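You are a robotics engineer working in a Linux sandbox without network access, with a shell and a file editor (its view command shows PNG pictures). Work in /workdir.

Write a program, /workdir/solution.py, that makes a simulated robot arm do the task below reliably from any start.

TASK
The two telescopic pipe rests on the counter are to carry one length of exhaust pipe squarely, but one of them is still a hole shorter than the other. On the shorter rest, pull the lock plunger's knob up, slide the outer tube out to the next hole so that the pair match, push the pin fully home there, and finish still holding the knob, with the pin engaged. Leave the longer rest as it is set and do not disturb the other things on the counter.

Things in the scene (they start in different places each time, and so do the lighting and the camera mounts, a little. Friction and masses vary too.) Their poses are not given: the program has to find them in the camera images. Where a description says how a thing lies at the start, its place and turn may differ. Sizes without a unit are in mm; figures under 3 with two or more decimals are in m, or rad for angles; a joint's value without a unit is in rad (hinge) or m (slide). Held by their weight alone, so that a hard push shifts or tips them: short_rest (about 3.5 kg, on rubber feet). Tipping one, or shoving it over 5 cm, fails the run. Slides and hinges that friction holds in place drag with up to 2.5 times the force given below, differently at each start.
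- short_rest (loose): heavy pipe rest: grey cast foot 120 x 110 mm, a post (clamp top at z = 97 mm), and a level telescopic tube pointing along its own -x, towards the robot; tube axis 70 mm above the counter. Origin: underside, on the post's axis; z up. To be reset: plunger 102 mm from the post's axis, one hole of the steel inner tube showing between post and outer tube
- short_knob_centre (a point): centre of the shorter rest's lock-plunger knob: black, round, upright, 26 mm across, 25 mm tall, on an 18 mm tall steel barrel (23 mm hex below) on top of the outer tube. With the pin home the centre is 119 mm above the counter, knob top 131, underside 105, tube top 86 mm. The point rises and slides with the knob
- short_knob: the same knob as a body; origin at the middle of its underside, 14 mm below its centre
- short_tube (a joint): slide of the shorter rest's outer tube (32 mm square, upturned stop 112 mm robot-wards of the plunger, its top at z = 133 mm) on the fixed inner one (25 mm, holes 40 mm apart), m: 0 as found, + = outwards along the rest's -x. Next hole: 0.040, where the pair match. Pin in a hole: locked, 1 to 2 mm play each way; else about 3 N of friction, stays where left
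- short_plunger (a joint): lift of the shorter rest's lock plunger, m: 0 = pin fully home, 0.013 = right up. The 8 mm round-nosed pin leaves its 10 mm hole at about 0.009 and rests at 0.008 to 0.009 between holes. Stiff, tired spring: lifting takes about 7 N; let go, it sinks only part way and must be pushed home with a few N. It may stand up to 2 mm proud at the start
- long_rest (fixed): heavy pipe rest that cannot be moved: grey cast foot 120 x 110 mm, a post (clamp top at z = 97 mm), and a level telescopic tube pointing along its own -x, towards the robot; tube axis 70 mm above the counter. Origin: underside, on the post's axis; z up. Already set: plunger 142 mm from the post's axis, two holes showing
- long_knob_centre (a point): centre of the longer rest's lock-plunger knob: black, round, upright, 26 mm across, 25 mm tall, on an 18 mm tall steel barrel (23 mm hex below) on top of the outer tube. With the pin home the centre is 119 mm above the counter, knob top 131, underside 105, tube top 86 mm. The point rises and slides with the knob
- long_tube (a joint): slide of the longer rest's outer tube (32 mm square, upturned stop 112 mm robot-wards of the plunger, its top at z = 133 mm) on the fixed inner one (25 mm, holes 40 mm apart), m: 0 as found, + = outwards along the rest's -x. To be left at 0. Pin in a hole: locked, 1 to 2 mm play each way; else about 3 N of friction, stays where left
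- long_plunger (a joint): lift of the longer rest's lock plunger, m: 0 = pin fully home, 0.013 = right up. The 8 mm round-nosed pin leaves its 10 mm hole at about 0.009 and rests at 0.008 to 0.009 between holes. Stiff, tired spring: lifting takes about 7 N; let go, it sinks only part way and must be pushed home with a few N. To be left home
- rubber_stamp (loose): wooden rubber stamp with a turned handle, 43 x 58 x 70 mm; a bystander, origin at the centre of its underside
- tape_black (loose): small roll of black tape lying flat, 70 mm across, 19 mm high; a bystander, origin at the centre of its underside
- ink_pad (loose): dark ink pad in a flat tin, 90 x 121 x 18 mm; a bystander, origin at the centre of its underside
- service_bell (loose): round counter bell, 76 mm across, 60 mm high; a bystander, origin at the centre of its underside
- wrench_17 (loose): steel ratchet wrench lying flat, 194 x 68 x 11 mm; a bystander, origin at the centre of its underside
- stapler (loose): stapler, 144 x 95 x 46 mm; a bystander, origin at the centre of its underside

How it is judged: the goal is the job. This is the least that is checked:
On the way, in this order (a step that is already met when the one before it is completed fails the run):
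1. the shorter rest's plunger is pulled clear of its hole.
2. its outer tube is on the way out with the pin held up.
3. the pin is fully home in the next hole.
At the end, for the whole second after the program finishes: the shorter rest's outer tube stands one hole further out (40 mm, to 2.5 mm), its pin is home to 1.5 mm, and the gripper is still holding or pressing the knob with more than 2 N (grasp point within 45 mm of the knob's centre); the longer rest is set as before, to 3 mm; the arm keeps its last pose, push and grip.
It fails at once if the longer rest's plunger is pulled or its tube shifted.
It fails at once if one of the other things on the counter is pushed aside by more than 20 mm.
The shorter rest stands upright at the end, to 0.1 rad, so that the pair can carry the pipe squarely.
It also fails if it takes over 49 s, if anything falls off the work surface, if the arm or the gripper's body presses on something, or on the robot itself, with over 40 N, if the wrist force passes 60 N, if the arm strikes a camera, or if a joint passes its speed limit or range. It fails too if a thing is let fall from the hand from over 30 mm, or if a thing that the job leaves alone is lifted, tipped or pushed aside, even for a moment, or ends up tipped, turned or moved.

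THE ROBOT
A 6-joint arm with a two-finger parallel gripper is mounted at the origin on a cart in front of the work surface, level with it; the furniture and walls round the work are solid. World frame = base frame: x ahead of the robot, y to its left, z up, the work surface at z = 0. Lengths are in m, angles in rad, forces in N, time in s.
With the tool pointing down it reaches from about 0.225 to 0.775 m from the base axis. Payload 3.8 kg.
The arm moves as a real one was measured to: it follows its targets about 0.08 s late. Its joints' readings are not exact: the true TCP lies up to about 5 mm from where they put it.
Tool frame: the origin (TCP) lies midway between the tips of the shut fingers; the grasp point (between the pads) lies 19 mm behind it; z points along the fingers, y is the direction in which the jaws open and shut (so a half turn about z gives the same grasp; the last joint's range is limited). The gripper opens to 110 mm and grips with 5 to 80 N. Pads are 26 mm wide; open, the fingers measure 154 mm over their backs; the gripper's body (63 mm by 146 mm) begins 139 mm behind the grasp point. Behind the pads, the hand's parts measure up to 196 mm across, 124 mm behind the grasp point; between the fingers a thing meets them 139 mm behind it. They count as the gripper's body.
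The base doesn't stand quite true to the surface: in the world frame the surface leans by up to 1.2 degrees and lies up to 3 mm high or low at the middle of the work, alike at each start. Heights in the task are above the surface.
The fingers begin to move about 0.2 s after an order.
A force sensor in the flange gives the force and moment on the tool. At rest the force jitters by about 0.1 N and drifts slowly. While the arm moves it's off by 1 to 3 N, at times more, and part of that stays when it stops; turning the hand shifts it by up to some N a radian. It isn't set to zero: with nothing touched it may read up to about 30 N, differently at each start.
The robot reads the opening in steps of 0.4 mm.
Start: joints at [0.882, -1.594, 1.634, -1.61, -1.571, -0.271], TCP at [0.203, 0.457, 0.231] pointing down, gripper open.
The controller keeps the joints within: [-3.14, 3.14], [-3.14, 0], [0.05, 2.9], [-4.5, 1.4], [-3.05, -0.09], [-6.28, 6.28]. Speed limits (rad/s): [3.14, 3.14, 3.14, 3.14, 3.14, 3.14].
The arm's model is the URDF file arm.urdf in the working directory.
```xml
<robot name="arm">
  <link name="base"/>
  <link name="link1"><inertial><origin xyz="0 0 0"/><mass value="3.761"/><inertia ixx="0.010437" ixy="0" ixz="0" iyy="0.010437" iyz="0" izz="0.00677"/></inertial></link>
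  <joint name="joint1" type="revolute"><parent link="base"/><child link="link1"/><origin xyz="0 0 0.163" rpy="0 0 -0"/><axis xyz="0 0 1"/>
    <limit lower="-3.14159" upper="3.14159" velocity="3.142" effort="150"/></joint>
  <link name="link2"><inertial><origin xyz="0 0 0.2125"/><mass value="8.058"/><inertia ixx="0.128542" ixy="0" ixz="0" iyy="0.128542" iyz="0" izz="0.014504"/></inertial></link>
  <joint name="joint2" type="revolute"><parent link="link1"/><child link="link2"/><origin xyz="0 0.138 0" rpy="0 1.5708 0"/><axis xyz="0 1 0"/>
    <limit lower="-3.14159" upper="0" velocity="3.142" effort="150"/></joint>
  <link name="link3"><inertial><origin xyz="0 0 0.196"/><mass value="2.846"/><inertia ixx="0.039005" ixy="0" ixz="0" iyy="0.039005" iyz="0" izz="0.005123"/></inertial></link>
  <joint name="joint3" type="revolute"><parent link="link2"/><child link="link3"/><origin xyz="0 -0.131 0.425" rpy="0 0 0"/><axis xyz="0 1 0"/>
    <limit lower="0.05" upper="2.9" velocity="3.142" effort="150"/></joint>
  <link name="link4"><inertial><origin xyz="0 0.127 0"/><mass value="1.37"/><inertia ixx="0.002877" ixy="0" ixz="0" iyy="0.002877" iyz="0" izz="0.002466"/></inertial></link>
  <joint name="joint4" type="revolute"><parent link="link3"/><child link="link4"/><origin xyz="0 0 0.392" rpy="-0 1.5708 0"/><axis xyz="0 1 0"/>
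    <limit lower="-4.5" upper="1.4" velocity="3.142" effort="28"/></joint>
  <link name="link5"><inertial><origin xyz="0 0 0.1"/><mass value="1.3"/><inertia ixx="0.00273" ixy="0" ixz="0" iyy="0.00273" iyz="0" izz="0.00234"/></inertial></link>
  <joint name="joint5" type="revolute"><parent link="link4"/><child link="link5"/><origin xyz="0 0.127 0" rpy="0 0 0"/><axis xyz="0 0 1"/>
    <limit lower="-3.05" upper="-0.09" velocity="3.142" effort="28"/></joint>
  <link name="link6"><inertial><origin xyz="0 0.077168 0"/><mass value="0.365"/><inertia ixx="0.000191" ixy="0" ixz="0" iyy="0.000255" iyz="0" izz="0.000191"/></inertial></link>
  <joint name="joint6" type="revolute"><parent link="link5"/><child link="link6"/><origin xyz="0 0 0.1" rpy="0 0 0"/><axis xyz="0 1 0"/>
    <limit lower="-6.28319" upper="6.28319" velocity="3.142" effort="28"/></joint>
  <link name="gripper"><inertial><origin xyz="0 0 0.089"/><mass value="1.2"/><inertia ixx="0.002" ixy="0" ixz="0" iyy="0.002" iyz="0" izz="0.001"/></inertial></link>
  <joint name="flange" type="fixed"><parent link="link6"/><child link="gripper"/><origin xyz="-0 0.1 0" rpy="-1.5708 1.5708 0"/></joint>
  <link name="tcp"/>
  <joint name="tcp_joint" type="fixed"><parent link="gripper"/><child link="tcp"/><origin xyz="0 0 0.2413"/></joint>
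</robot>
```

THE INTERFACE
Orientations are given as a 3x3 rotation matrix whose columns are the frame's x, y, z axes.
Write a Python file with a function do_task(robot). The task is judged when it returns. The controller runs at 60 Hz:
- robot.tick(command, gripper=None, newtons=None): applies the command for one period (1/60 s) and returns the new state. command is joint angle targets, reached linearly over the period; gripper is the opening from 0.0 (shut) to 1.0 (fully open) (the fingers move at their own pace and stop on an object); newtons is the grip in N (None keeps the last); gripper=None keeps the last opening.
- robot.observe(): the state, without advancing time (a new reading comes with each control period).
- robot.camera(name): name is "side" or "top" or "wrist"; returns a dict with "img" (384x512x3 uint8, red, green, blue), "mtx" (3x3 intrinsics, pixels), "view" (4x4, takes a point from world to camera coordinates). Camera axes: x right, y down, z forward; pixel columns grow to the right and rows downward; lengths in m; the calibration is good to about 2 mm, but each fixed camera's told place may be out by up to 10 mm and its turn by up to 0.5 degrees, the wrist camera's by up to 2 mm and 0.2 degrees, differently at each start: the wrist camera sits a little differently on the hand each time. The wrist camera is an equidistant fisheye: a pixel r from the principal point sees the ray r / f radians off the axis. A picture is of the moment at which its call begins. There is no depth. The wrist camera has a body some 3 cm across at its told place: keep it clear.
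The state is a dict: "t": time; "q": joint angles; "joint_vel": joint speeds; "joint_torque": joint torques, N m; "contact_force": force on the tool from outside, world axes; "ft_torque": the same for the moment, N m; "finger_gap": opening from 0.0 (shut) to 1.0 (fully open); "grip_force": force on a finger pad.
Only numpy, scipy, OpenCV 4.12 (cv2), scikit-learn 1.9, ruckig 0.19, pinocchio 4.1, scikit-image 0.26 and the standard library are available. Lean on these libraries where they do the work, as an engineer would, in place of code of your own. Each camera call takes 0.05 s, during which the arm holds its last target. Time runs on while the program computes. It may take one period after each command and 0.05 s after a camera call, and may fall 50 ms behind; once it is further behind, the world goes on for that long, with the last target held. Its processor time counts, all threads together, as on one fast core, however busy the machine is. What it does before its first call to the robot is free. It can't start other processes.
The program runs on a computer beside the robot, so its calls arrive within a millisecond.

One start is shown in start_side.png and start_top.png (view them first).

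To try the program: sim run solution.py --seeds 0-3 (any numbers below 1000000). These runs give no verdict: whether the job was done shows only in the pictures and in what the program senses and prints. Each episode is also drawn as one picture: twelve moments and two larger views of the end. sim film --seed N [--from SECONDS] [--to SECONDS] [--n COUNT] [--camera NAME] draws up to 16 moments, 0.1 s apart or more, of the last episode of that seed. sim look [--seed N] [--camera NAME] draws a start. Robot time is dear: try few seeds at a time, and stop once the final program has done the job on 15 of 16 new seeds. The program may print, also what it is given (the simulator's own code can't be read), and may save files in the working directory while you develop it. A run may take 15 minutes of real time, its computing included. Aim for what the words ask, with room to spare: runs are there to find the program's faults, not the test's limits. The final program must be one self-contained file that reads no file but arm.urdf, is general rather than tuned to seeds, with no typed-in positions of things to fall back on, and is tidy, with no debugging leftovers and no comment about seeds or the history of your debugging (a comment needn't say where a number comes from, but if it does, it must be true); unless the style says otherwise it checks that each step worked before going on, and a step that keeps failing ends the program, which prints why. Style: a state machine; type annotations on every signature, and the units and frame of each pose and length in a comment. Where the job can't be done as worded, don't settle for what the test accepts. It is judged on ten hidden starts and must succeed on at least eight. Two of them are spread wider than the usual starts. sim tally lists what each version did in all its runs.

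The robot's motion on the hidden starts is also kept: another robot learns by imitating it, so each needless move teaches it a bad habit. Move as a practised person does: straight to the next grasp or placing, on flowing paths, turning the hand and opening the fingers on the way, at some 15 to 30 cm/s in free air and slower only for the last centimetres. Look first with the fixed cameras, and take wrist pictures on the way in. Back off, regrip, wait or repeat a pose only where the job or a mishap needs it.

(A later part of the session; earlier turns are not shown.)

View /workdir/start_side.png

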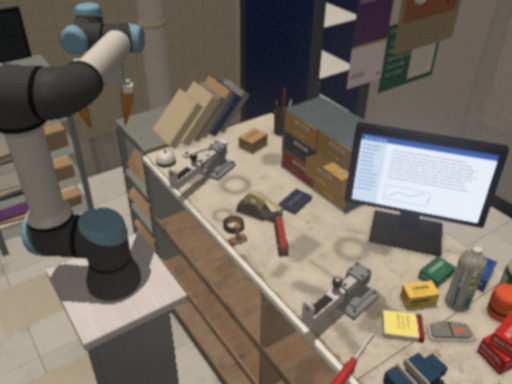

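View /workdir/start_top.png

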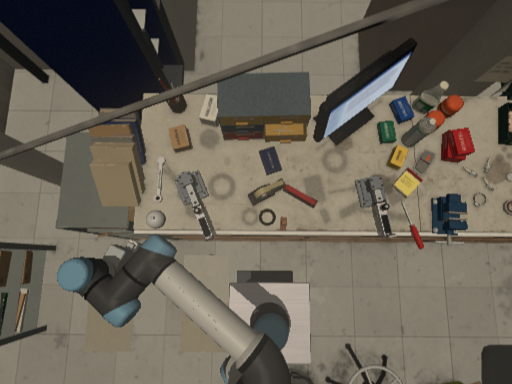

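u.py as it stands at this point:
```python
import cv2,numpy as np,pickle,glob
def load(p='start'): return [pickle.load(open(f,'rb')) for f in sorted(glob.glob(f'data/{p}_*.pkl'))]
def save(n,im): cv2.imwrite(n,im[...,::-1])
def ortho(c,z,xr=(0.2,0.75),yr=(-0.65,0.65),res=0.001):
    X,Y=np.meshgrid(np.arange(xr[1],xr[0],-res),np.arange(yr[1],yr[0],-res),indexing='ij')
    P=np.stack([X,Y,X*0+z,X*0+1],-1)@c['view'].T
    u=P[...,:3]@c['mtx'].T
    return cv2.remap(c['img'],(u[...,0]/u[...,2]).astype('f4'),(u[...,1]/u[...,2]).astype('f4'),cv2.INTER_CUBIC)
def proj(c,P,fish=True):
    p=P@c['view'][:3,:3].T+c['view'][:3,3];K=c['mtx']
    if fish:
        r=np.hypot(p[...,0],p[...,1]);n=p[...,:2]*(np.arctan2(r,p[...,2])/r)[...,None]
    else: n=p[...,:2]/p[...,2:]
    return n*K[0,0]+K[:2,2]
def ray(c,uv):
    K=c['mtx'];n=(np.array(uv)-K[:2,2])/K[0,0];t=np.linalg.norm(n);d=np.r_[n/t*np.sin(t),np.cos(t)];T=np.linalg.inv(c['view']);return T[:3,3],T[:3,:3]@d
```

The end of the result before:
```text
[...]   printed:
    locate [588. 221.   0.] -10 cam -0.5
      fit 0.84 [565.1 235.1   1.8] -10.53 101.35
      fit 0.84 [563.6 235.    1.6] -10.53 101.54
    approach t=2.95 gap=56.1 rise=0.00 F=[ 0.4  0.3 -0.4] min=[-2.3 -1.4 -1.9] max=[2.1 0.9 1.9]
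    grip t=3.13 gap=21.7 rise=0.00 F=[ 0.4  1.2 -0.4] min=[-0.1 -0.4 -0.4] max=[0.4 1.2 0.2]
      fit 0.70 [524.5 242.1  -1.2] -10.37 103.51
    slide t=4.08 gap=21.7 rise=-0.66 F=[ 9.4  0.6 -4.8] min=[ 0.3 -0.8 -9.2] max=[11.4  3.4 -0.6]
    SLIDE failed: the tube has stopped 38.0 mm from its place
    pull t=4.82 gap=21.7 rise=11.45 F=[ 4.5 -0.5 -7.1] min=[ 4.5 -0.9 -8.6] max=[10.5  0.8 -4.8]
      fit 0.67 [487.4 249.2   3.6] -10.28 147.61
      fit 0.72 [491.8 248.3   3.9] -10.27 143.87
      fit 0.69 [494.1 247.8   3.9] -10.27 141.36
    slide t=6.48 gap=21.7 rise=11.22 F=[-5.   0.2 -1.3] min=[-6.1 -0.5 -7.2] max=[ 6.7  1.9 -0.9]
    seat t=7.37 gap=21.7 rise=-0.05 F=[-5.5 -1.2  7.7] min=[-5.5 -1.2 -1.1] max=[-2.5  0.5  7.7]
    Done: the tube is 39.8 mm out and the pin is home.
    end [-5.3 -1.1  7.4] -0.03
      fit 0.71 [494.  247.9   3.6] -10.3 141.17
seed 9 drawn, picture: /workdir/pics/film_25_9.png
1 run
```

```bash
cd /workdir; sed -n '1,62p;/^# -* moving/,$p' solution.py; awk 'length>120' solution.py
```

```text
"""Let the shorter of two telescopic pipe rests out by one hole.

The top camera finds the rests and tells them apart, the wrist camera refines the knob's place on the way in,
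and the flange force guides the pull, the slide and the push.

Units are m, rad, N and s. Frames:
  world: the robot's base frame.
  knob:  origin on the counter under a rest's plunger, +x along the tube towards the post, z up.
A hand pose is [x, y, z, yaw]: the TCP in the world frame, pointing down, with the jaws across and the wrist
camera towards the +x of a knob frame of that yaw.
"""
from __future__ import annotations

from collections.abc import Callable, Iterator
from dataclasses import dataclass, replace
from enum import Enum, auto
from itertools import permutations
from typing import Any

import cv2
import numpy as np
import pinocchio as pin
from ruckig import InputParameter, OutputParameter, Ruckig
from scipy.interpolate import BPoly
from scipy.ndimage import map_coordinates
from scipy.optimize import approx_fprime, least_squares

cv2.setNumThreads(1)

# The rest: knob frame, m.
SHORT, LONG = 0.102, 0.142                # plunger to post axis
PITCH = LONG - SHORT                      # hole spacing
TUBE_TOP, INNER_TOP, CLAMP_TOP = 0.086, 0.0825, 0.093
KNOB_CENTRE, KNOB_TOP, KNOB_WIDTH = 0.119, 0.131, 0.026
CAP_RADIUS, HOLE_RADIUS = 0.0058, 0.0048  # as the knob's steel cap and a hole show in pictures
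PAD = (-0.1002, -0.0265, 0.0126, 0.088)   # black rubber pad: x from, x to, half width, z
COLLAR = (0.0211, 0.026, 0.017, 0.0865)   # black collar at the outer tube's mouth, likewise
BOLT_X, BOLT_Y, BOLT_RADIUS = 0.014, 0.0184, 0.004  # clamp bolts, from the post's axis
# Ranges of x that are matched against pictures.
OUTER_SPAN = (-0.112, 0.066)              # looks the same on both rests
POST_SPAN = (0.055, 0.175)                # differs between them
WHOLE_SPAN = (-0.112, 0.135)              # all of the shorter rest
CLAMP_SPAN = (0.072, 0.170)               # clamp and first hole, at the longer setting

# The robot.
PERIOD = 1 / 60          # s
FULL_OPENING = 0.110     # m
TIP_Z = 0.103            # TCP height for the grasp, knob frame, m: the pads span the knob and clear the hex
OPENING = 0.056          # jaws on the way in, m
GRIP = 40.0              # N
STIFFNESS = 9000.0       # of arm and fingers against the knob, N/m

# The job.
LIFT = 0.0115            # m: well clear of the hole, a little short of the plunger's stop
MIN_LIFT = 0.010         # m
PROUD = 0.002            # most that the plunger may stand above home at the start, m
SPRING = 7.0             # usual force to lift the plunger, N
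FLEX = 0.001             # by which the knob trails the ordered hand pose in a slide, m
LOOKS = (0.13, 0.055)    # path left to the knob at each wrist picture, m
MIN_AGREEMENT = 0.5      # share of the edges that a trusted fit explains
MAX_FORCE = 14.0         # N: much more would rock the rest
ATTEMPTS = 3             # at any one step
# ---------------------------------------------------------------- moving

class Arm:
    """Hand-pose control of the robot, with a tared force reading."""

    def __init__(self, robot: Any) -> None:
        self.model = pin.buildModelFromUrdf("arm.urdf")
        self.data = self.model.createData()
        self.frame = self.model.getFrameId("tcp")
        self.robot = robot
        self.state = robot.observe()
        self.joints = np.array(self.state["q"])     # last targets, rad
        self.target = self.pose                     # last hand pose ordered
        self.readings = [np.array(self.state["contact_force"])]  # raw force at each period, world axes, N
        self.zero = self.readings[0]                # reading with nothing touched, likewise
        self.camera_offset = 0.0                    # wrist camera's error along the tool's y, m

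    def tool_frame(self, joints: np.ndarray) -> pin.SE3:
        """The tool frame in the world frame (m) at the given joint angles (rad)."""
        pin.framesForwardKinematics(self.model, self.data, np.asarray(joints))
        return self.data.oMf[self.frame].copy()

    @property
    def pose(self) -> np.ndarray:
        """The hand pose by the joints' readings."""
        tool = self.tool_frame(self.state["q"])
        return np.append(tool.translation, np.arctan2(-tool.rotation[1, 0], -tool.rotation[0, 0]))

    @property
    def gap(self) -> float:
        """The jaws' opening, m."""
        return self.state["finger_gap"] * FULL_OPENING

    @property
    def force(self) -> np.ndarray:
        """Force on the hand from outside, world axes, N."""
        return np.mean(self.readings[-2:], axis=0) - self.zero

    def tare(self) -> None:
        """Take the force of the last tenth of a second as nothing."""
        self.zero = np.mean(self.readings[-6:], axis=0)

    def step(self, pose: np.ndarray, opening: float | None = None) -> None:
        """Order a hand pose, and optionally an opening (m), for one period."""
        goal = pin.SE3(pin.rpy.rpyToMatrix(0.0, np.pi, pose[3]), np.array(pose[:3]))
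        for _ in range(3):
            error = pin.log6(self.tool_frame(self.joints).actInv(goal)).vector
            jacobian = pin.computeFrameJacobian(self.model, self.data, self.joints, self.frame, pin.LOCAL)
            self.joints = self.joints + np.linalg.solve(jacobian, error)
        self.target = np.array(pose)
        self.state = self.robot.tick(self.joints, None if opening is None else opening / FULL_OPENING, GRIP)
        self.readings.append(np.array(self.state["contact_force"]))

    def picture(self, camera: str) -> Picture:
        """A picture from the named camera, the wrist camera's place corrected by its known error."""
        shot = self.robot.camera(camera)
        view = np.array(shot["view"])
        if camera == "wrist":
            view[:3, 3] += view[:3, :3] @ self.tool_frame(self.state["q"]).rotation[:, 1] * self.camera_offset
        return Picture(shot["img"], shot["mtx"], view, fisheye=camera == "wrist")


def pace(distance: float, taper: dict[float, float], acceleration: float) -> Iterator[float]:
    """The way covered (m, signed as `distance`) at each period of a move from rest. It speeds up at
    `acceleration` (m/s^2) and slows by `taper`, which maps the way left (m) to the top speed there (m/s)."""
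    left, speed = abs(distance), 0.0
    while left > 0.0:
        speed = min(speed + acceleration * PERIOD, np.interp(left, list(taper), list(taper.values())))
        left = max(left - speed * PERIOD, 0.0)
        yield distance - np.sign(distance) * left


class Correction:
    """An offset to a hand pose that glides, jerk-limited, to wherever it is aimed."""

    def __init__(self) -> None:
        self.planner, self.order, self.result = Ruckig(4, PERIOD), InputParameter(4), OutputParameter(4)
        self.order.current_position = self.order.target_position = [0.0] * 4
        self.order.max_velocity = [0.08, 0.08, 0.08, 0.4]
        self.order.max_acceleration = [0.6, 0.6, 0.6, 3.0]
        self.order.max_jerk = [6.0, 6.0, 6.0, 30.0]

    def aim(self, offset: np.ndarray) -> None:
        """Head for a new offset: world axes, m and rad."""
        self.order.target_position = list(offset)

    @property
    def left(self) -> float:
        """How far the offset still has to move, m."""
        return float(np.linalg.norm(np.subtract(self.order.target_position, self.order.current_position)[:3]))

    def advance(self) -> np.ndarray:
        """The offset one period on."""
        self.planner.update(self.order, self.result)
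        self.result.pass_to_input(self.order)
        return np.array(self.result.new_position)


def swoop(start: np.ndarray, end: np.ndarray) -> tuple[float, Callable[[float], np.ndarray]]:
    """A path between hand poses that crosses high, turning on the way, and curves into a straight descent.
    Returns its length (m) and the hand pose as a function of the distance along it (m)."""
    above, mouth = end[:3] + [0.0, 0.0, 0.13], end[:3] + [0.0, 0.0, 0.05]
    handles = np.array([start[:3], (start[:3] + 3.0 * above) / 4.0, above, mouth])
    points = np.vstack([BPoly(handles[:, None], [0.0, 1.0])(np.linspace(0.0, 1.0, 400)), end[:3]])
    distance = np.append(0.0, np.cumsum(np.linalg.norm(np.diff(points, axis=0), axis=1)))
    share = np.minimum(distance / distance[-2], 1.0)
    poses = np.column_stack([points, start[3] + (end[3] - start[3]) * share ** 2 * (3.0 - 2.0 * share)])
    return distance[-1], lambda along: np.array([np.interp(along, distance, column) for column in poses.T])


# ---------------------------------------------------------------- the job

class State(Enum):
    """The steps of the job."""
    LOCATE = auto()
    APPROACH = auto()
    GRIP = auto()
    PULL = auto()
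    SLIDE = auto()
    SEAT = auto()
    BACK_OFF = auto()
    DONE = auto()


class Job:
    """The state machine. Each step returns the next state, or raises Failure."""

    rest: Rest      # the one to be let out, as last seen
    other: Rest     # the one to be left alone
    grip_z: float   # TCP height as the knob was gripped, world frame, m
    lift: float     # how far above that the next pull goes, m
    goal: float     # plunger to post axis with the pin over the next hole, m

    def __init__(self, arm: Arm) -> None:
        self.arm = arm

    def run(self) -> None:
        """Step through the job; after a failed step go to its remedy, until one step has failed too often."""
        steps = {State.LOCATE: (self.locate, State.LOCATE),
                 State.APPROACH: (self.approach, State.BACK_OFF),
                 State.GRIP: (self.grip, State.BACK_OFF),
                 State.PULL: (self.pull, State.PULL),
                 State.SLIDE: (self.slide, State.PULL),
                 State.SEAT: (self.seat, State.PULL),
                 State.BACK_OFF: (self.back_off, State.BACK_OFF)}
        failures = dict.fromkeys(State, 0)
        state = State.LOCATE
        while state is not State.DONE:
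            step, remedy = steps[state]
            try:
                state = step()
            except Failure as failure:
                failures[state] += 1
                print(f"{state.name} failed: {failure}")
                if failures[state] == ATTEMPTS:
                    print(f"Giving up: {state.name} failed {ATTEMPTS} times.")
                    return
                state = remedy
        print(f"Done: the tube is {(self.rest.length - self.goal + PITCH) * 1000:.1f} mm out and the pin is home.")

    def locate(self) -> State:
        """Find the rests from above, and check the wrist camera's mount against the fingertips."""
        arm = self.arm
        self.rest, self.other = find_rests(arm.picture("top"))
        arm.camera_offset = finger_offset(arm.picture("wrist"), arm.tool_frame(arm.state["q"]).homogeneous, arm.gap)
        return State.APPROACH

    def approach(self) -> State:
        """Swoop down round the knob, bending the path to what the wrist camera sees on the way."""
        arm, aim = self.arm, self.rest.grasp
        length, path = swoop(arm.target, aim)
        cruise = min(0.30, (length - 0.05) / (abs(aim[3] - arm.target[3]) + 0.01))  # m/s: hand turns <= 1.5 rad/s
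        taper = {0.0: 0.015, 0.008: 0.06, 0.05: min(0.14, cruise), 0.22: cruise}
        correction, looks, seen = Correction(), list(LOOKS), False
        for along in pace(length, taper, 0.7):
            left = length - along
            if looks and left < looks[0]:
                looks.pop(0)
                seen = self.look() or seen
                if not (looks or seen):
                    raise Failure("the wrist camera does not show a short rest below")
                correction.aim(self.rest.grasp - aim)
            arm.step(path(along) + correction.advance(), OPENING if left > 0.003 else 0.0)  # the fingers start late
            while left < 0.045 and correction.left > 0.005:  # line up before the tips pass the knob's top
                arm.step(path(along) + correction.advance())
            if left > 0.045:
                arm.tare()
            elif np.linalg.norm(arm.force) > MAX_FORCE:
                raise Failure("the fingers met something on the way down")
        return State.GRIP

    def look(self) -> bool:
        """Refine the rest's place from a wrist picture; false if that does not show a short rest there."""
        picture = self.arm.picture("wrist")
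        _, guess = match_rest(picture, self.rest, WHOLE_SPAN, 0.03, 0.0015)
        if length_score(picture, guess, LONG) > max(0.4, length_score(picture, guess, SHORT) + 0.15):
            self.rest, self.other = replace(self.other, length=SHORT), guess
            raise Failure("seen close up, this is the longer rest")
        agreement, fit = fit_rest(picture, guess)
        if agreement < MIN_AGREEMENT:
            return False
        self.rest = fit
        return True

    def back_off(self) -> State:
        """Open and rise clear, for a new approach."""
        arm = self.arm
        for _ in range(20):  # the fingers start late
            arm.step(arm.target, OPENING)
        start = arm.target
        for height in pace(self.rest.grasp[2] + 0.14 - start[2], {0.0: 0.02, 0.04: 0.2}, 0.7):
            arm.step(start + [0.0, 0.0, height, 0.0])
        return State.APPROACH

    def grip(self) -> State:
        """Close on the knob."""
        arm = self.arm
        for _ in range(60):
            arm.step(arm.target, 0.0)
            if arm.gap > KNOB_WIDTH + 0.015:
                arm.tare()
            elif arm.state["grip_force"] > 0.9 * GRIP:
                break
        self.check_hold()
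        self.grip_z, self.lift, self.goal = arm.pose[2], LIFT, self.rest.length + PITCH
        return State.PULL

    def check_hold(self) -> None:
        """The jaws must be pressing on something as wide as the knob, less the fingers' flex."""
        if self.arm.state["grip_force"] < 0.5 * GRIP or not 0.6 * KNOB_WIDTH < self.arm.gap < 1.1 * KNOB_WIDTH:
            raise Failure(f"the knob is not in the jaws, which are {self.arm.gap * 1000:.0f} mm apart")

    @property
    def rise(self) -> float:
        """How far the hand is above where it gripped the knob, m."""
        return self.arm.pose[2] - self.grip_z

    def stroke(self, axis: int, distance: float, taper: dict[float, float],
               slack: tuple[float, float, float]) -> Iterator[float]:
        """Carry the knob `distance` m along an axis of the knob frame (for `taper` see pace), yielding the resisting
        force (N) each period. Along the other axes the hand gives way to any force beyond `slack` (N)."""
        arm, axes = self.arm, self.rest.axes
        start, offset = arm.target, np.zeros(3)
        for along in pace(distance, taper, 0.25):
            force = arm.force @ axes
            offset += 5.0 * PERIOD * (force - np.clip(force, np.negative(slack), slack)) / STIFFNESS
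            offset[axis] = along
            arm.step(start + np.append(axes @ offset, 0.0))
            yield -np.sign(distance) * (arm.force @ axes)[axis]

    def ease(self, axis: int, force: float) -> None:
        """Put the target along an axis of the knob frame where the hand will feel about `force` N."""
        arm, direction = self.arm, self.rest.axes[:, axis]
        shift = (arm.pose - arm.target)[:3] @ direction - force / STIFFNESS
        start = arm.target
        for share in (0.5, 1.0, 1.0, 1.0):
            arm.step(start + np.append(share * shift * direction, 0.0))

    def pull(self) -> State:
        """Lift the knob clear of the hole, stopping early if the plunger's own stop is felt."""
        distance = self.grip_z + self.lift + SPRING / STIFFNESS - self.arm.target[2]
        self.lift += 0.001  # another pull is only needed after a mishap, and then goes higher
        drag = SPRING  # spring and friction as felt on the way up, N
        for resistance in self.stroke(2, distance, {0.0: 0.005, 0.005: 0.03}, (3.0, 2.5, 0.0)):
            if self.rise < 0.008:
                drag = min(max(drag, resistance), MAX_FORCE)
            if resistance > drag + 3.0:
                self.ease(2, -drag / 2)
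                break
        self.check_hold()
        if self.rise < MIN_LIFT:
            raise Failure(f"the knob rose only {self.rise * 1000:.1f} mm")
        return State.SLIDE

    def slide(self) -> State:
        """Draw the tube out by the knob until the wrist camera shows the pin over the next hole."""
        arm = self.arm
        for _ in range(ATTEMPTS):
            distance = self.rest.length - self.goal
            if distance < -PITCH / 2:
                distance -= FLEX
            # 4 N holds the knob up; a harder pull would only take weight off the rest's feet.
            stroke = self.stroke(0, distance, {0.0: 0.01, 0.01: 0.07}, (0.0, 2.5, 4.0))
            blocked = any(resistance > MAX_FORCE for resistance in stroke)
            if blocked:
                self.ease(0, 0.0)
            for _ in range(4):  # the arm catches up
                arm.step(arm.target)
            self.measure_length()
            error = abs(self.rest.length - self.goal)
            if error < 0.0013:
                return State.SEAT
            if blocked or error > max(abs(distance) / 2, 0.004):
                break
        raise Failure(f"the tube has stopped {error * 1000:.1f} mm from its place")

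    def measure_length(self) -> None:
        """See how far the post is from the held knob: the hand's travel cannot tell if the whole rest came along."""
        picture, along = self.arm.picture("wrist"), self.rest.axes[:, 0]
        origin = self.rest.origin + along * ((self.arm.pose - self.rest.grasp)[:3] @ along)
        held = Rest(origin, self.rest.yaw, LONG, self.rise)
        score, shifted = match_rest(picture, held, CLAMP_SPAN, 0.045, 0.001)
        self.rest = replace(held, length=LONG + (shifted.origin - origin) @ along)
        agreement, fit = fit_rest(picture, self.rest)
        if agreement >= MIN_AGREEMENT:
            self.rest = replace(self.rest, length=fit.length)
        elif score < 0.45:
            raise Failure("the wrist camera does not show the post")

    def seat(self) -> State:
        """Push the pin down until it bottoms, and keep a light push on it."""
        overrun = PROUD + 0.003  # m below the gripping height at which the search ends
        taper = {overrun: 0.006, overrun + 0.006: 0.025}
        drag, bottomed = 0.0, False  # friction less spring, N
        for resistance in self.stroke(2, self.grip_z - overrun - self.arm.target[2], taper, (2.0, 2.5, 0.0)):
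            if 0.002 < self.rise < 0.004:
                drag = max(drag, resistance)
            bottomed = resistance > (drag + 4.0 if self.rise < 0.002 else 7.0)
            if bottomed:
                break
        self.ease(2, drag + 3.0)
        self.check_hold()
        if not bottomed:
            raise Failure("the plunger's bottom stop was not felt")
        if self.rise > 0.0015:
            raise Failure(f"the pin stopped {self.rise * 1000:.1f} mm above where it began")
        return State.DONE


def do_task(robot: Any) -> None:
    """Let the shorter rest out by one hole and finish holding its knob, with the pin home."""
    Job(Arm(robot)).run()
```

```bash
cd /workdir; python - <<'E'
s=open('solution.py').read()
s=s.replace("TUBE_TOP, INNER_TOP, CLAMP_TOP = 0.086, 0.0825, 0.093\n","TUBE_TOP, INNER_TOP = 0.086, 0.0825\nCLAMP_FACE = 0.093                        # z of the face that the clamp's bolt heads stand on\n").replace('CLAMP_TOP','CLAMP_FACE')
s=s.replace("drag, bottomed = 0.0, False  # friction less spring, N","drag, bottomed = 0.0, False  # drag: friction less spring, as felt shortly before home, N")
open('solution.py','w').write(s)
E
for s in $(seq 100 139); do sim look --seed $s --camera top; done | awk '{print $2}' > looks.txt
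cat > t5.py <<'E'
from u import *; import solution as S; from solution import *
for L in load('run'):
    for rgb,m,v,g in L['pics'][:2]:
        g=Rest(**g);p=Picture(rgb,m,v,True);print(f'{length_score(p,g,SHORT):.2f}/{length_score(p,g,LONG):.2f}',end=' ')
print()
c=load()[0]['top'];ims=[];mins=[]
for f in open('looks.txt').read().split():
    im=cv2.imread(f)[...,::-1].copy();p=Picture(im,c['mtx'],c['view'],False)
    a,b=find_rests(p);o=lambda r:match_rest(p,r,OUTER_SPAN,.004,.002)[0]
    mins.append((o(a)+length_score(p,a,SHORT),length_score(p,a,SHORT)-length_score(p,a,LONG),length_score(p,b,LONG)-length_score(p,b,SHORT)))
    im=im.copy()
    for r,col in ((a,(255,0,0)),(b,(0,0,255))):
        cv2.circle(im,p.project(r.to_world(np.array([r.length,0,.09]))).round().astype(int),3,col,-1)
    ims.append(cv2.resize(im[135:255,140:420],None,fx=1.4,fy=1.4))
print(np.sort(mins,axis=0)[:4].round(2))
save('m.png',np.vstack([np.hstack(ims[i:i+4]) for i in range(0,40,4)]))
E
python t5.py
```

View /workdir/m.png

```text
0.45/0.09 0.52/0.10 0.48/0.15 0.46/0.12 0.54/0.09 0.63/0.11 0.45/0.13 0.54/0.12 0.50/0.11 0.59/0.11 0.49/0.12 0.59/0.16 0.45/0.11 0.57/0.09 0.51/0.10 0.47/0.13 0.47/0.15 0.47/0.15 0.51/0.10 0.47/0.14 0.47/0.15 0.47/0.15 
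[[1.   0.17 0.17]
 [1.03 0.18 0.18]
 [1.03 0.18 0.18]
 [1.06 0.19 0.19]]
```

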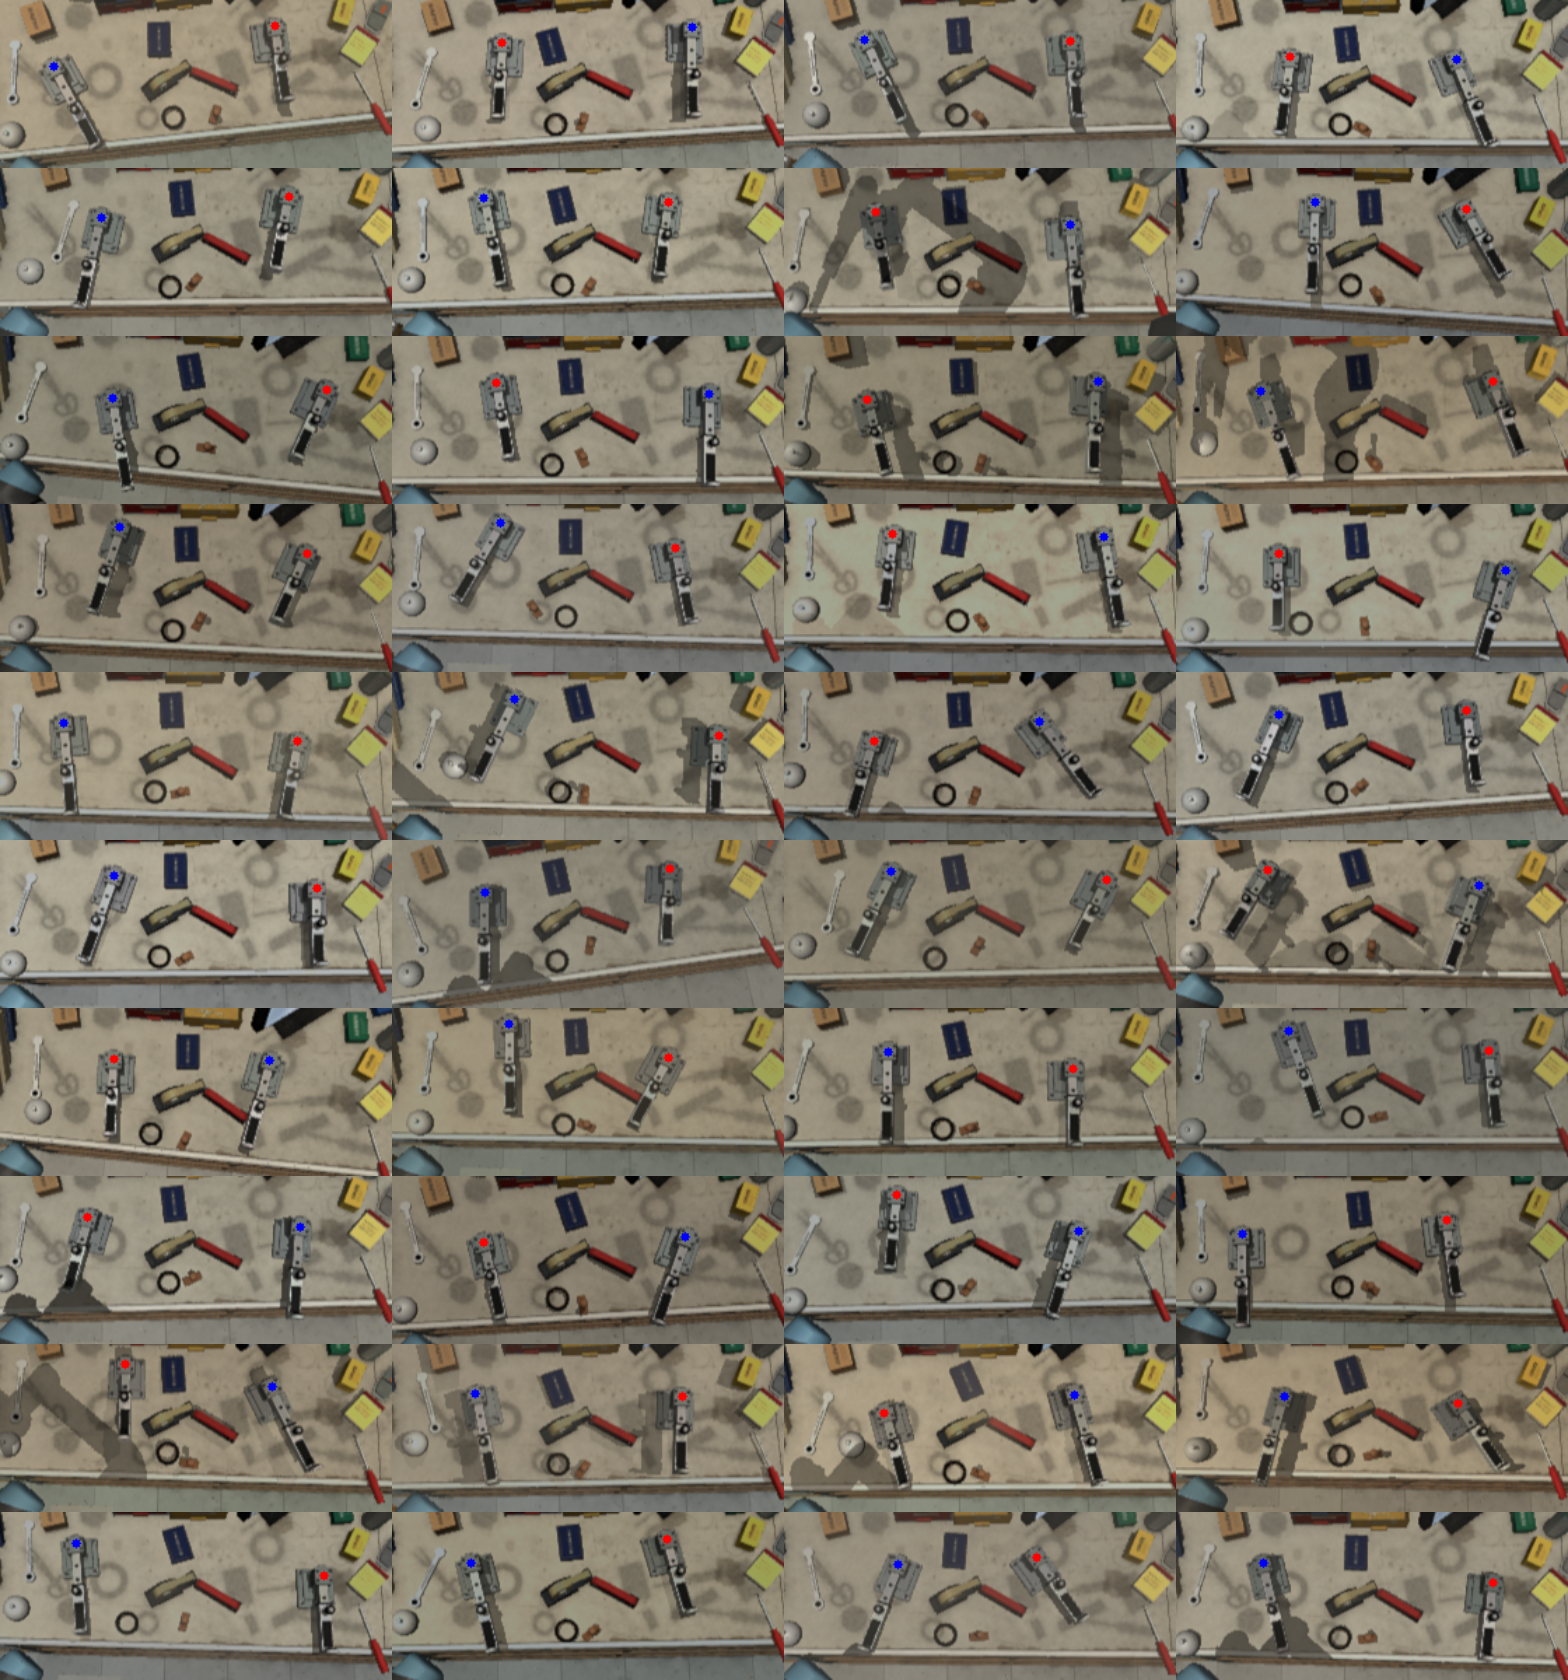

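```bash
cd /workdir; sim run solution.py --seeds 106,110,111,118,123,132,135,138
```

```text
seed 106: ran (6.95 s, 0.13 s of it while the program computed)
  peaks (forces smoothed over 0.04 s; joint_speed as a share of its limit): {'wrist_N': 9.32, 'joint_speed': 0.2}
  printed:
    Done: the tube is 39.9 mm out and the pin is home.
seed 110: ran (6.73 s, 0.08 s of it while the program computed)
  peaks (forces smoothed over 0.04 s; joint_speed as a share of its limit): {'wrist_N': 8.68, 'joint_speed': 0.21}
  printed:
    Done: the tube is 40.1 mm out and the pin is home.
seed 111: ran (9.04 s, 0.07 s of it while the program computed)
  peaks (forces smoothed over 0.04 s; joint_speed as a share of its limit): {'wrist_N': 10.03, 'joint_speed': 0.29}
  printed:
    Done: the tube is 39.9 mm out and the pin is home.
seed 118: ran (7.03 s, 0.07 s of it while the program computed)
  peaks (forces smoothed over 0.04 s; joint_speed as a share of its limit): {'wrist_N': 12.53, 'joint_speed': 0.31}
  printed:
    Done: the tube is 39.2 mm out and the pin is home.
seed 123: ran (7.16 s, 0.11 s of it while the program computed)
  peaks (forces smoothed over 0.04 s; joint_speed as a share of its limit): {'wrist_N': 8.79, 'joint_speed': 0.35}
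  printed:
    Done: the tube is 40.2 mm out and the pin is home.
seed 132: ran (7.45 s, 0.07 s of it while the program computed)
  peaks (forces smoothed over 0.04 s; joint_speed as a share of its limit): {'wrist_N': 11.5, 'joint_speed': 0.21}
  printed:
    Done: the tube is 40.3 mm out and the pin is home.
seed 135: ran (8.36 s, 0.07 s of it while the program computed)
  peaks (forces smoothed over 0.04 s; joint_speed as a share of its limit): {'wrist_N': 8.73, 'joint_speed': 0.3}
  printed:
    Done: the tube is 39.3 mm out and the pin is home.
seed 138: ran (8.51 s, 0.06 s of it while the program computed)
  peaks (forces smoothed over 0.04 s; joint_speed as a share of its limit): {'wrist_N': 9.85, 'joint_speed': 0.27}
  printed:
    Done: the tube is 40.1 mm out and the pin is home.
seed 106 drawn, picture: /workdir/pics/film_33_106.png
seed 110 drawn, picture: /workdir/pics/film_33_110.png
seed 111 drawn, picture: /workdir/pics/film_33_111.png
seed 118 drawn, picture: /workdir/pics/film_33_118.png
seed 123 drawn, picture: /workdir/pics/film_33_123.png
seed 132 drawn, picture: /workdir/pics/film_33_132.png
seed 135 drawn, picture: /workdir/pics/film_33_135.png
seed 138 drawn, picture: /workdir/pics/film_33_138.png
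8 run
```

```bash
cd /workdir; sim run solution.py --seeds 5000-5007 | grep -v drawn; python -c "
import cv2,glob,numpy as np,re
fs=[f for f in sorted(glob.glob('pics/film_*')) if int(re.findall(r'(\d+)\.png',f)[0])>=100];print(len(fs))
ims=[cv2.resize(cv2.imread(f)[675:1010,60:540],None,fx=.9,fy=.9) for f in fs]
cv2.imwrite('m.png',np.vstack([np.hstack(ims[i:i+4]) for i in range(0,16,4)]))"; sim tally solution.py
```

View /workdir/m.png

View /workdir/pics/film_33_118.png

```text
seed 5000: ran (7.12 s, 0.07 s of it while the program computed)
  peaks (forces smoothed over 0.04 s; joint_speed as a share of its limit): {'wrist_N': 9.81, 'joint_speed': 0.32}
  printed:
    Done: the tube is 39.7 mm out and the pin is home.
seed 5001: ran (7.14 s, 0.09 s of it while the program computed)
  peaks (forces smoothed over 0.04 s; joint_speed as a share of its limit): {'wrist_N': 9.46, 'joint_speed': 0.23}
  printed:
    Done: the tube is 40.0 mm out and the pin is home.
seed 5002: ran (8.5 s, 0.1 s of it while the program computed)
  peaks (forces smoothed over 0.04 s; joint_speed as a share of its limit): {'wrist_N': 8.03, 'joint_speed': 0.28}
  printed:
    Done: the tube is 40.1 mm out and the pin is home.
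seed 5003: ran (8.37 s, 0.09 s of it while the program computed)
  peaks (forces smoothed over 0.04 s; joint_speed as a share of its limit): {'wrist_N': 7.79, 'joint_speed': 0.27}
  printed:
    Done: the tube is 40.3 mm out and the pin is home.
seed 5004: ran (6.91 s, 0.06 s of it while the program computed)
  peaks (forces smoothed over 0.04 s; joint_speed as a share of its limit): {'wrist_N': 10.74, 'joint_speed': 0.25}
  printed:
    Done: the tube is 39.9 mm out and the pin is home.
seed 5005: ran (7.2 s, 0.08 s of it while the program computed)
  peaks (forces smoothed over 0.04 s; joint_speed as a share of its limit): {'wrist_N': 10.89, 'joint_speed': 0.32}
  printed:
    Done: the tube is 39.9 mm out and the pin is home.
seed 5006: ran (8.57 s, 0.08 s of it while the program computed)
  peaks (forces smoothed over 0.04 s; joint_speed as a share of its limit): {'wrist_N': 7.92, 'joint_speed': 0.29}
  printed:
    Done: the tube is 39.8 mm out and the pin is home.
seed 5007: ran (7.21 s, 0.09 s of it while the program computed)
  peaks (forces smoothed over 0.04 s; joint_speed as a share of its limit): {'wrist_N': 8.26, 'joint_speed': 0.24}
  printed:
    Done: the tube is 40.1 mm out and the pin is home.
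8 run
16
version 1, grab.py: 1 runs, on seeds 0; peak wrist force 0 N, highest fall 0 mm, largest shift of a thing to be left alone 0 mm
version 2, grab.py: 11 runs, on seeds 1-11; peak wrist force 0 N, highest fall 0 mm, largest shift of a thing to be left alone 0 mm
version 3, ex1.py: 1 runs, on seeds 0; peak wrist force 2 N, highest fall 0 mm, largest shift of a thing to be left alone 0 mm
version 4, run.py: 1 runs, on seeds 0; peak wrist force 14 N, highest fall 0 mm, largest shift of a thing to be left alone 0 mm
version 5, run.py: 3 runs, on seeds 1-3; peak wrist force 14 N, highest fall 0 mm, largest shift of a thing to be left alone 0 mm
version 6, run.py: 4 runs, on seeds 4-7; peak wrist force 11 N, highest fall 0 mm, largest shift of a thing to be left alone 0 mm
version 7, run.py: 1 runs, on seeds 8; peak wrist force 22 N, highest fall 0 mm, largest shift of a thing to be left alone 0 mm
version 8, run.py: 1 runs, on seeds 9; peak wrist force 14 N, highest fall 0 mm, largest shift of a thing to be left alone 0 mm
version 9, run.py: 1 runs, on seeds 8; peak wrist force 17 N, highest fall 0 mm, largest shift of a thing to be left alone 0 mm
version 10, run.py: 1 runs, on seeds 9; peak wrist force 14 N, highest fall 0 mm, largest shift of a thing to be left alone 0 mm
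version 11, solution.py as it stands: 16 runs, on seeds 106,110-111,118,123,132,135,138,5000-5007; peak wrist force 12 N, highest fall 0 mm, largest shift of a thing to be left alone 0 mm
```

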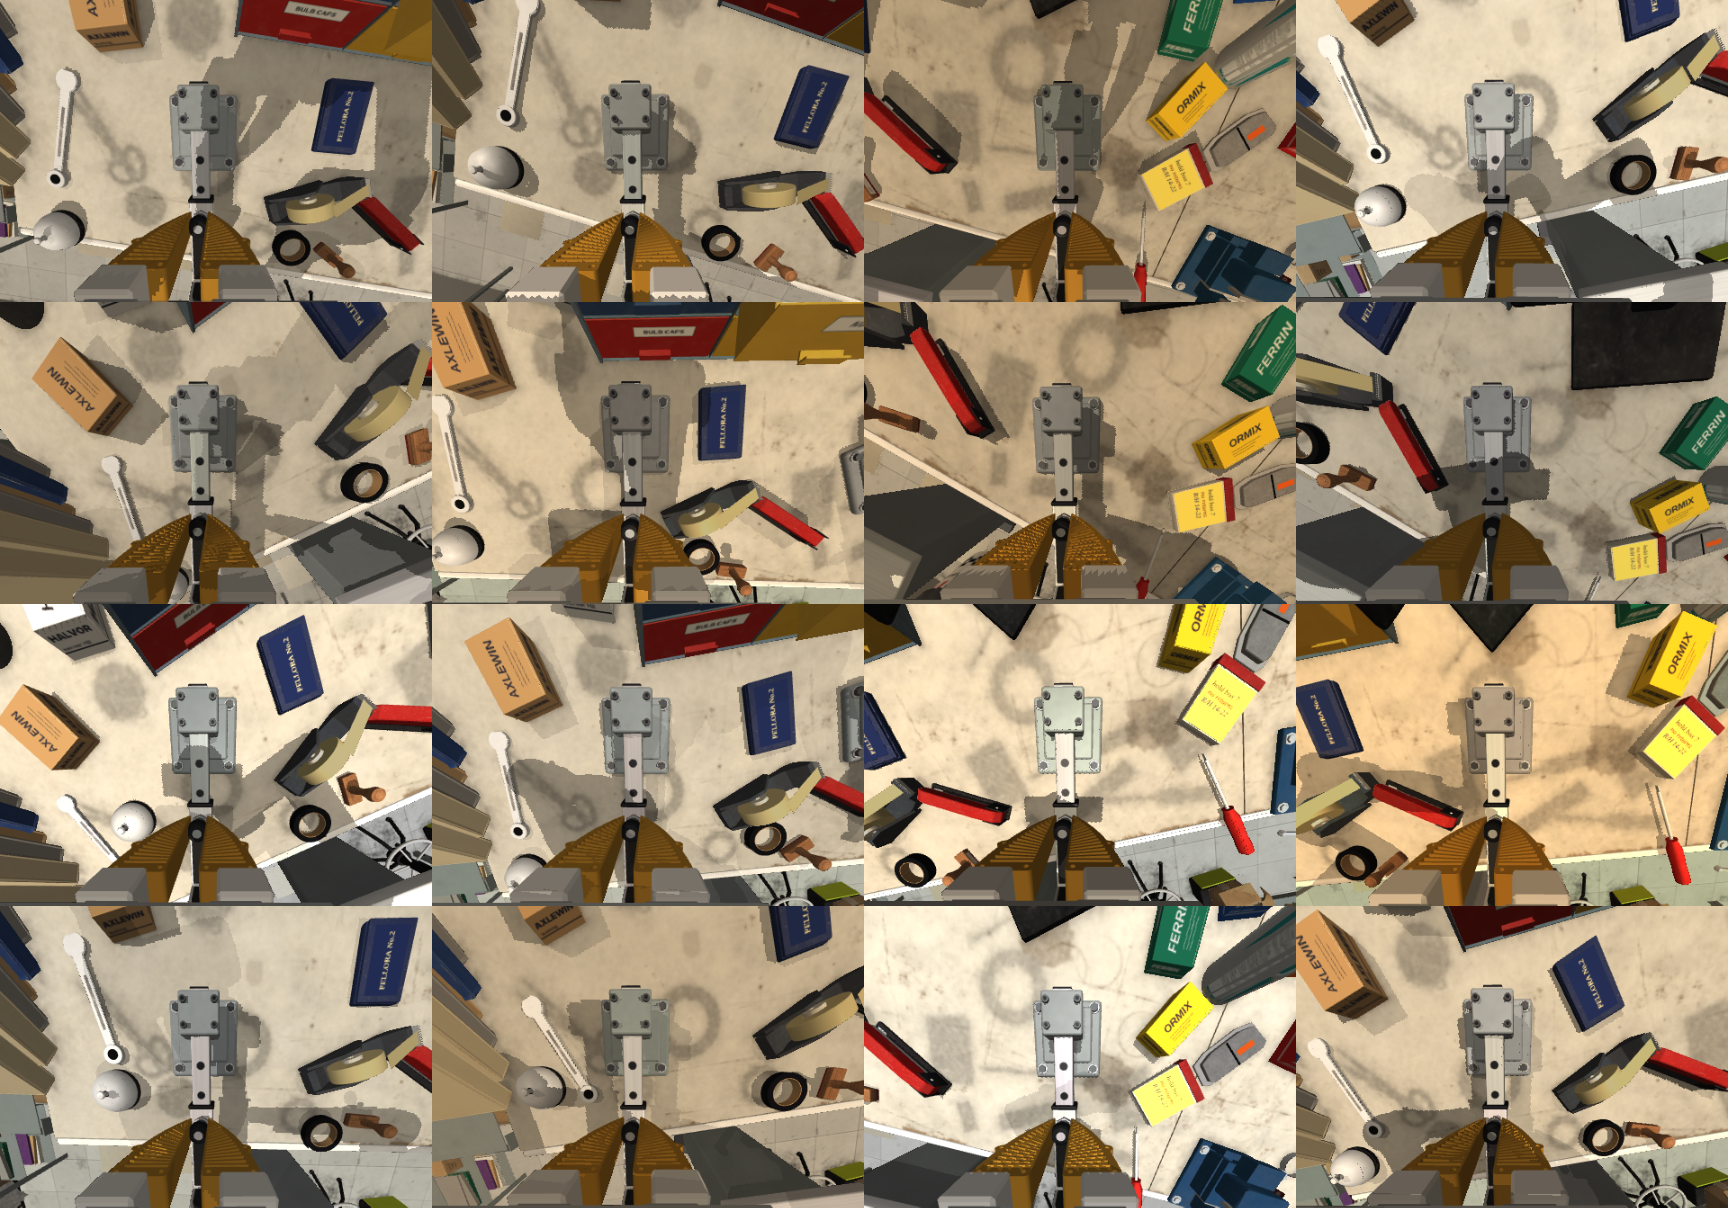

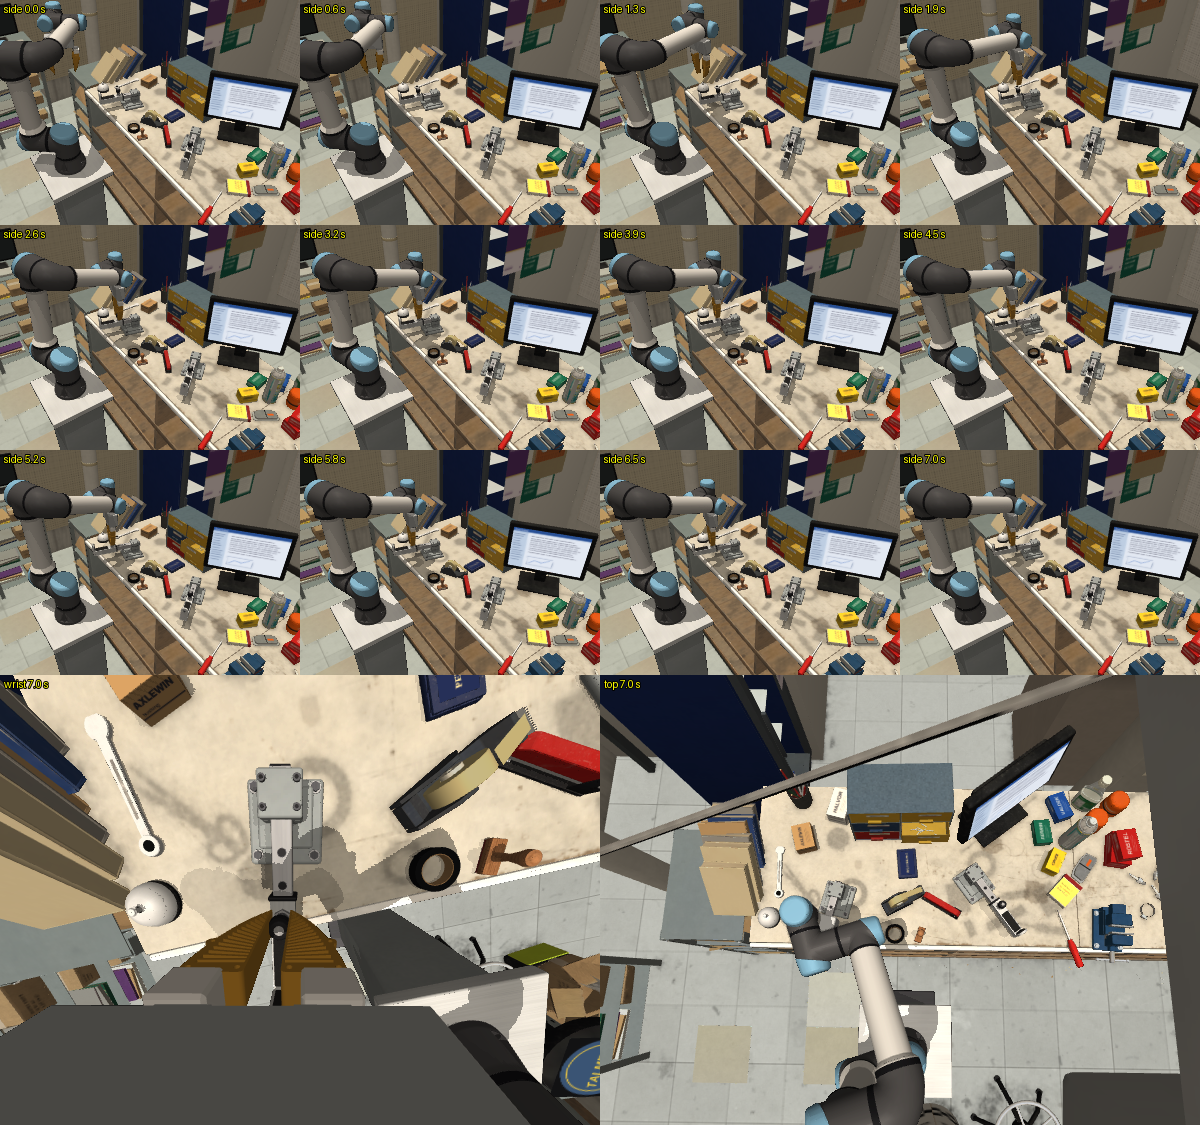

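```bash
cd /workdir; rm -rf data __pycache__ ex?.py f?.py t?.py u.py kin.py vis.py dev.py run.py trace.py plot.py grab.py m.png m2.png end.png looks.txt; ls; sim tally solution.py | tail -1
```

```text
arm.urdf
pics
solution.py
start_side.png
start_top.png
version 11, solution.py as it stands: 16 runs, on seeds 106,110-111,118,123,132,135,138,5000-5007; peak wrist force 12 N, highest fall 0 mm, largest shift of a thing to be left alone 0 mm
```

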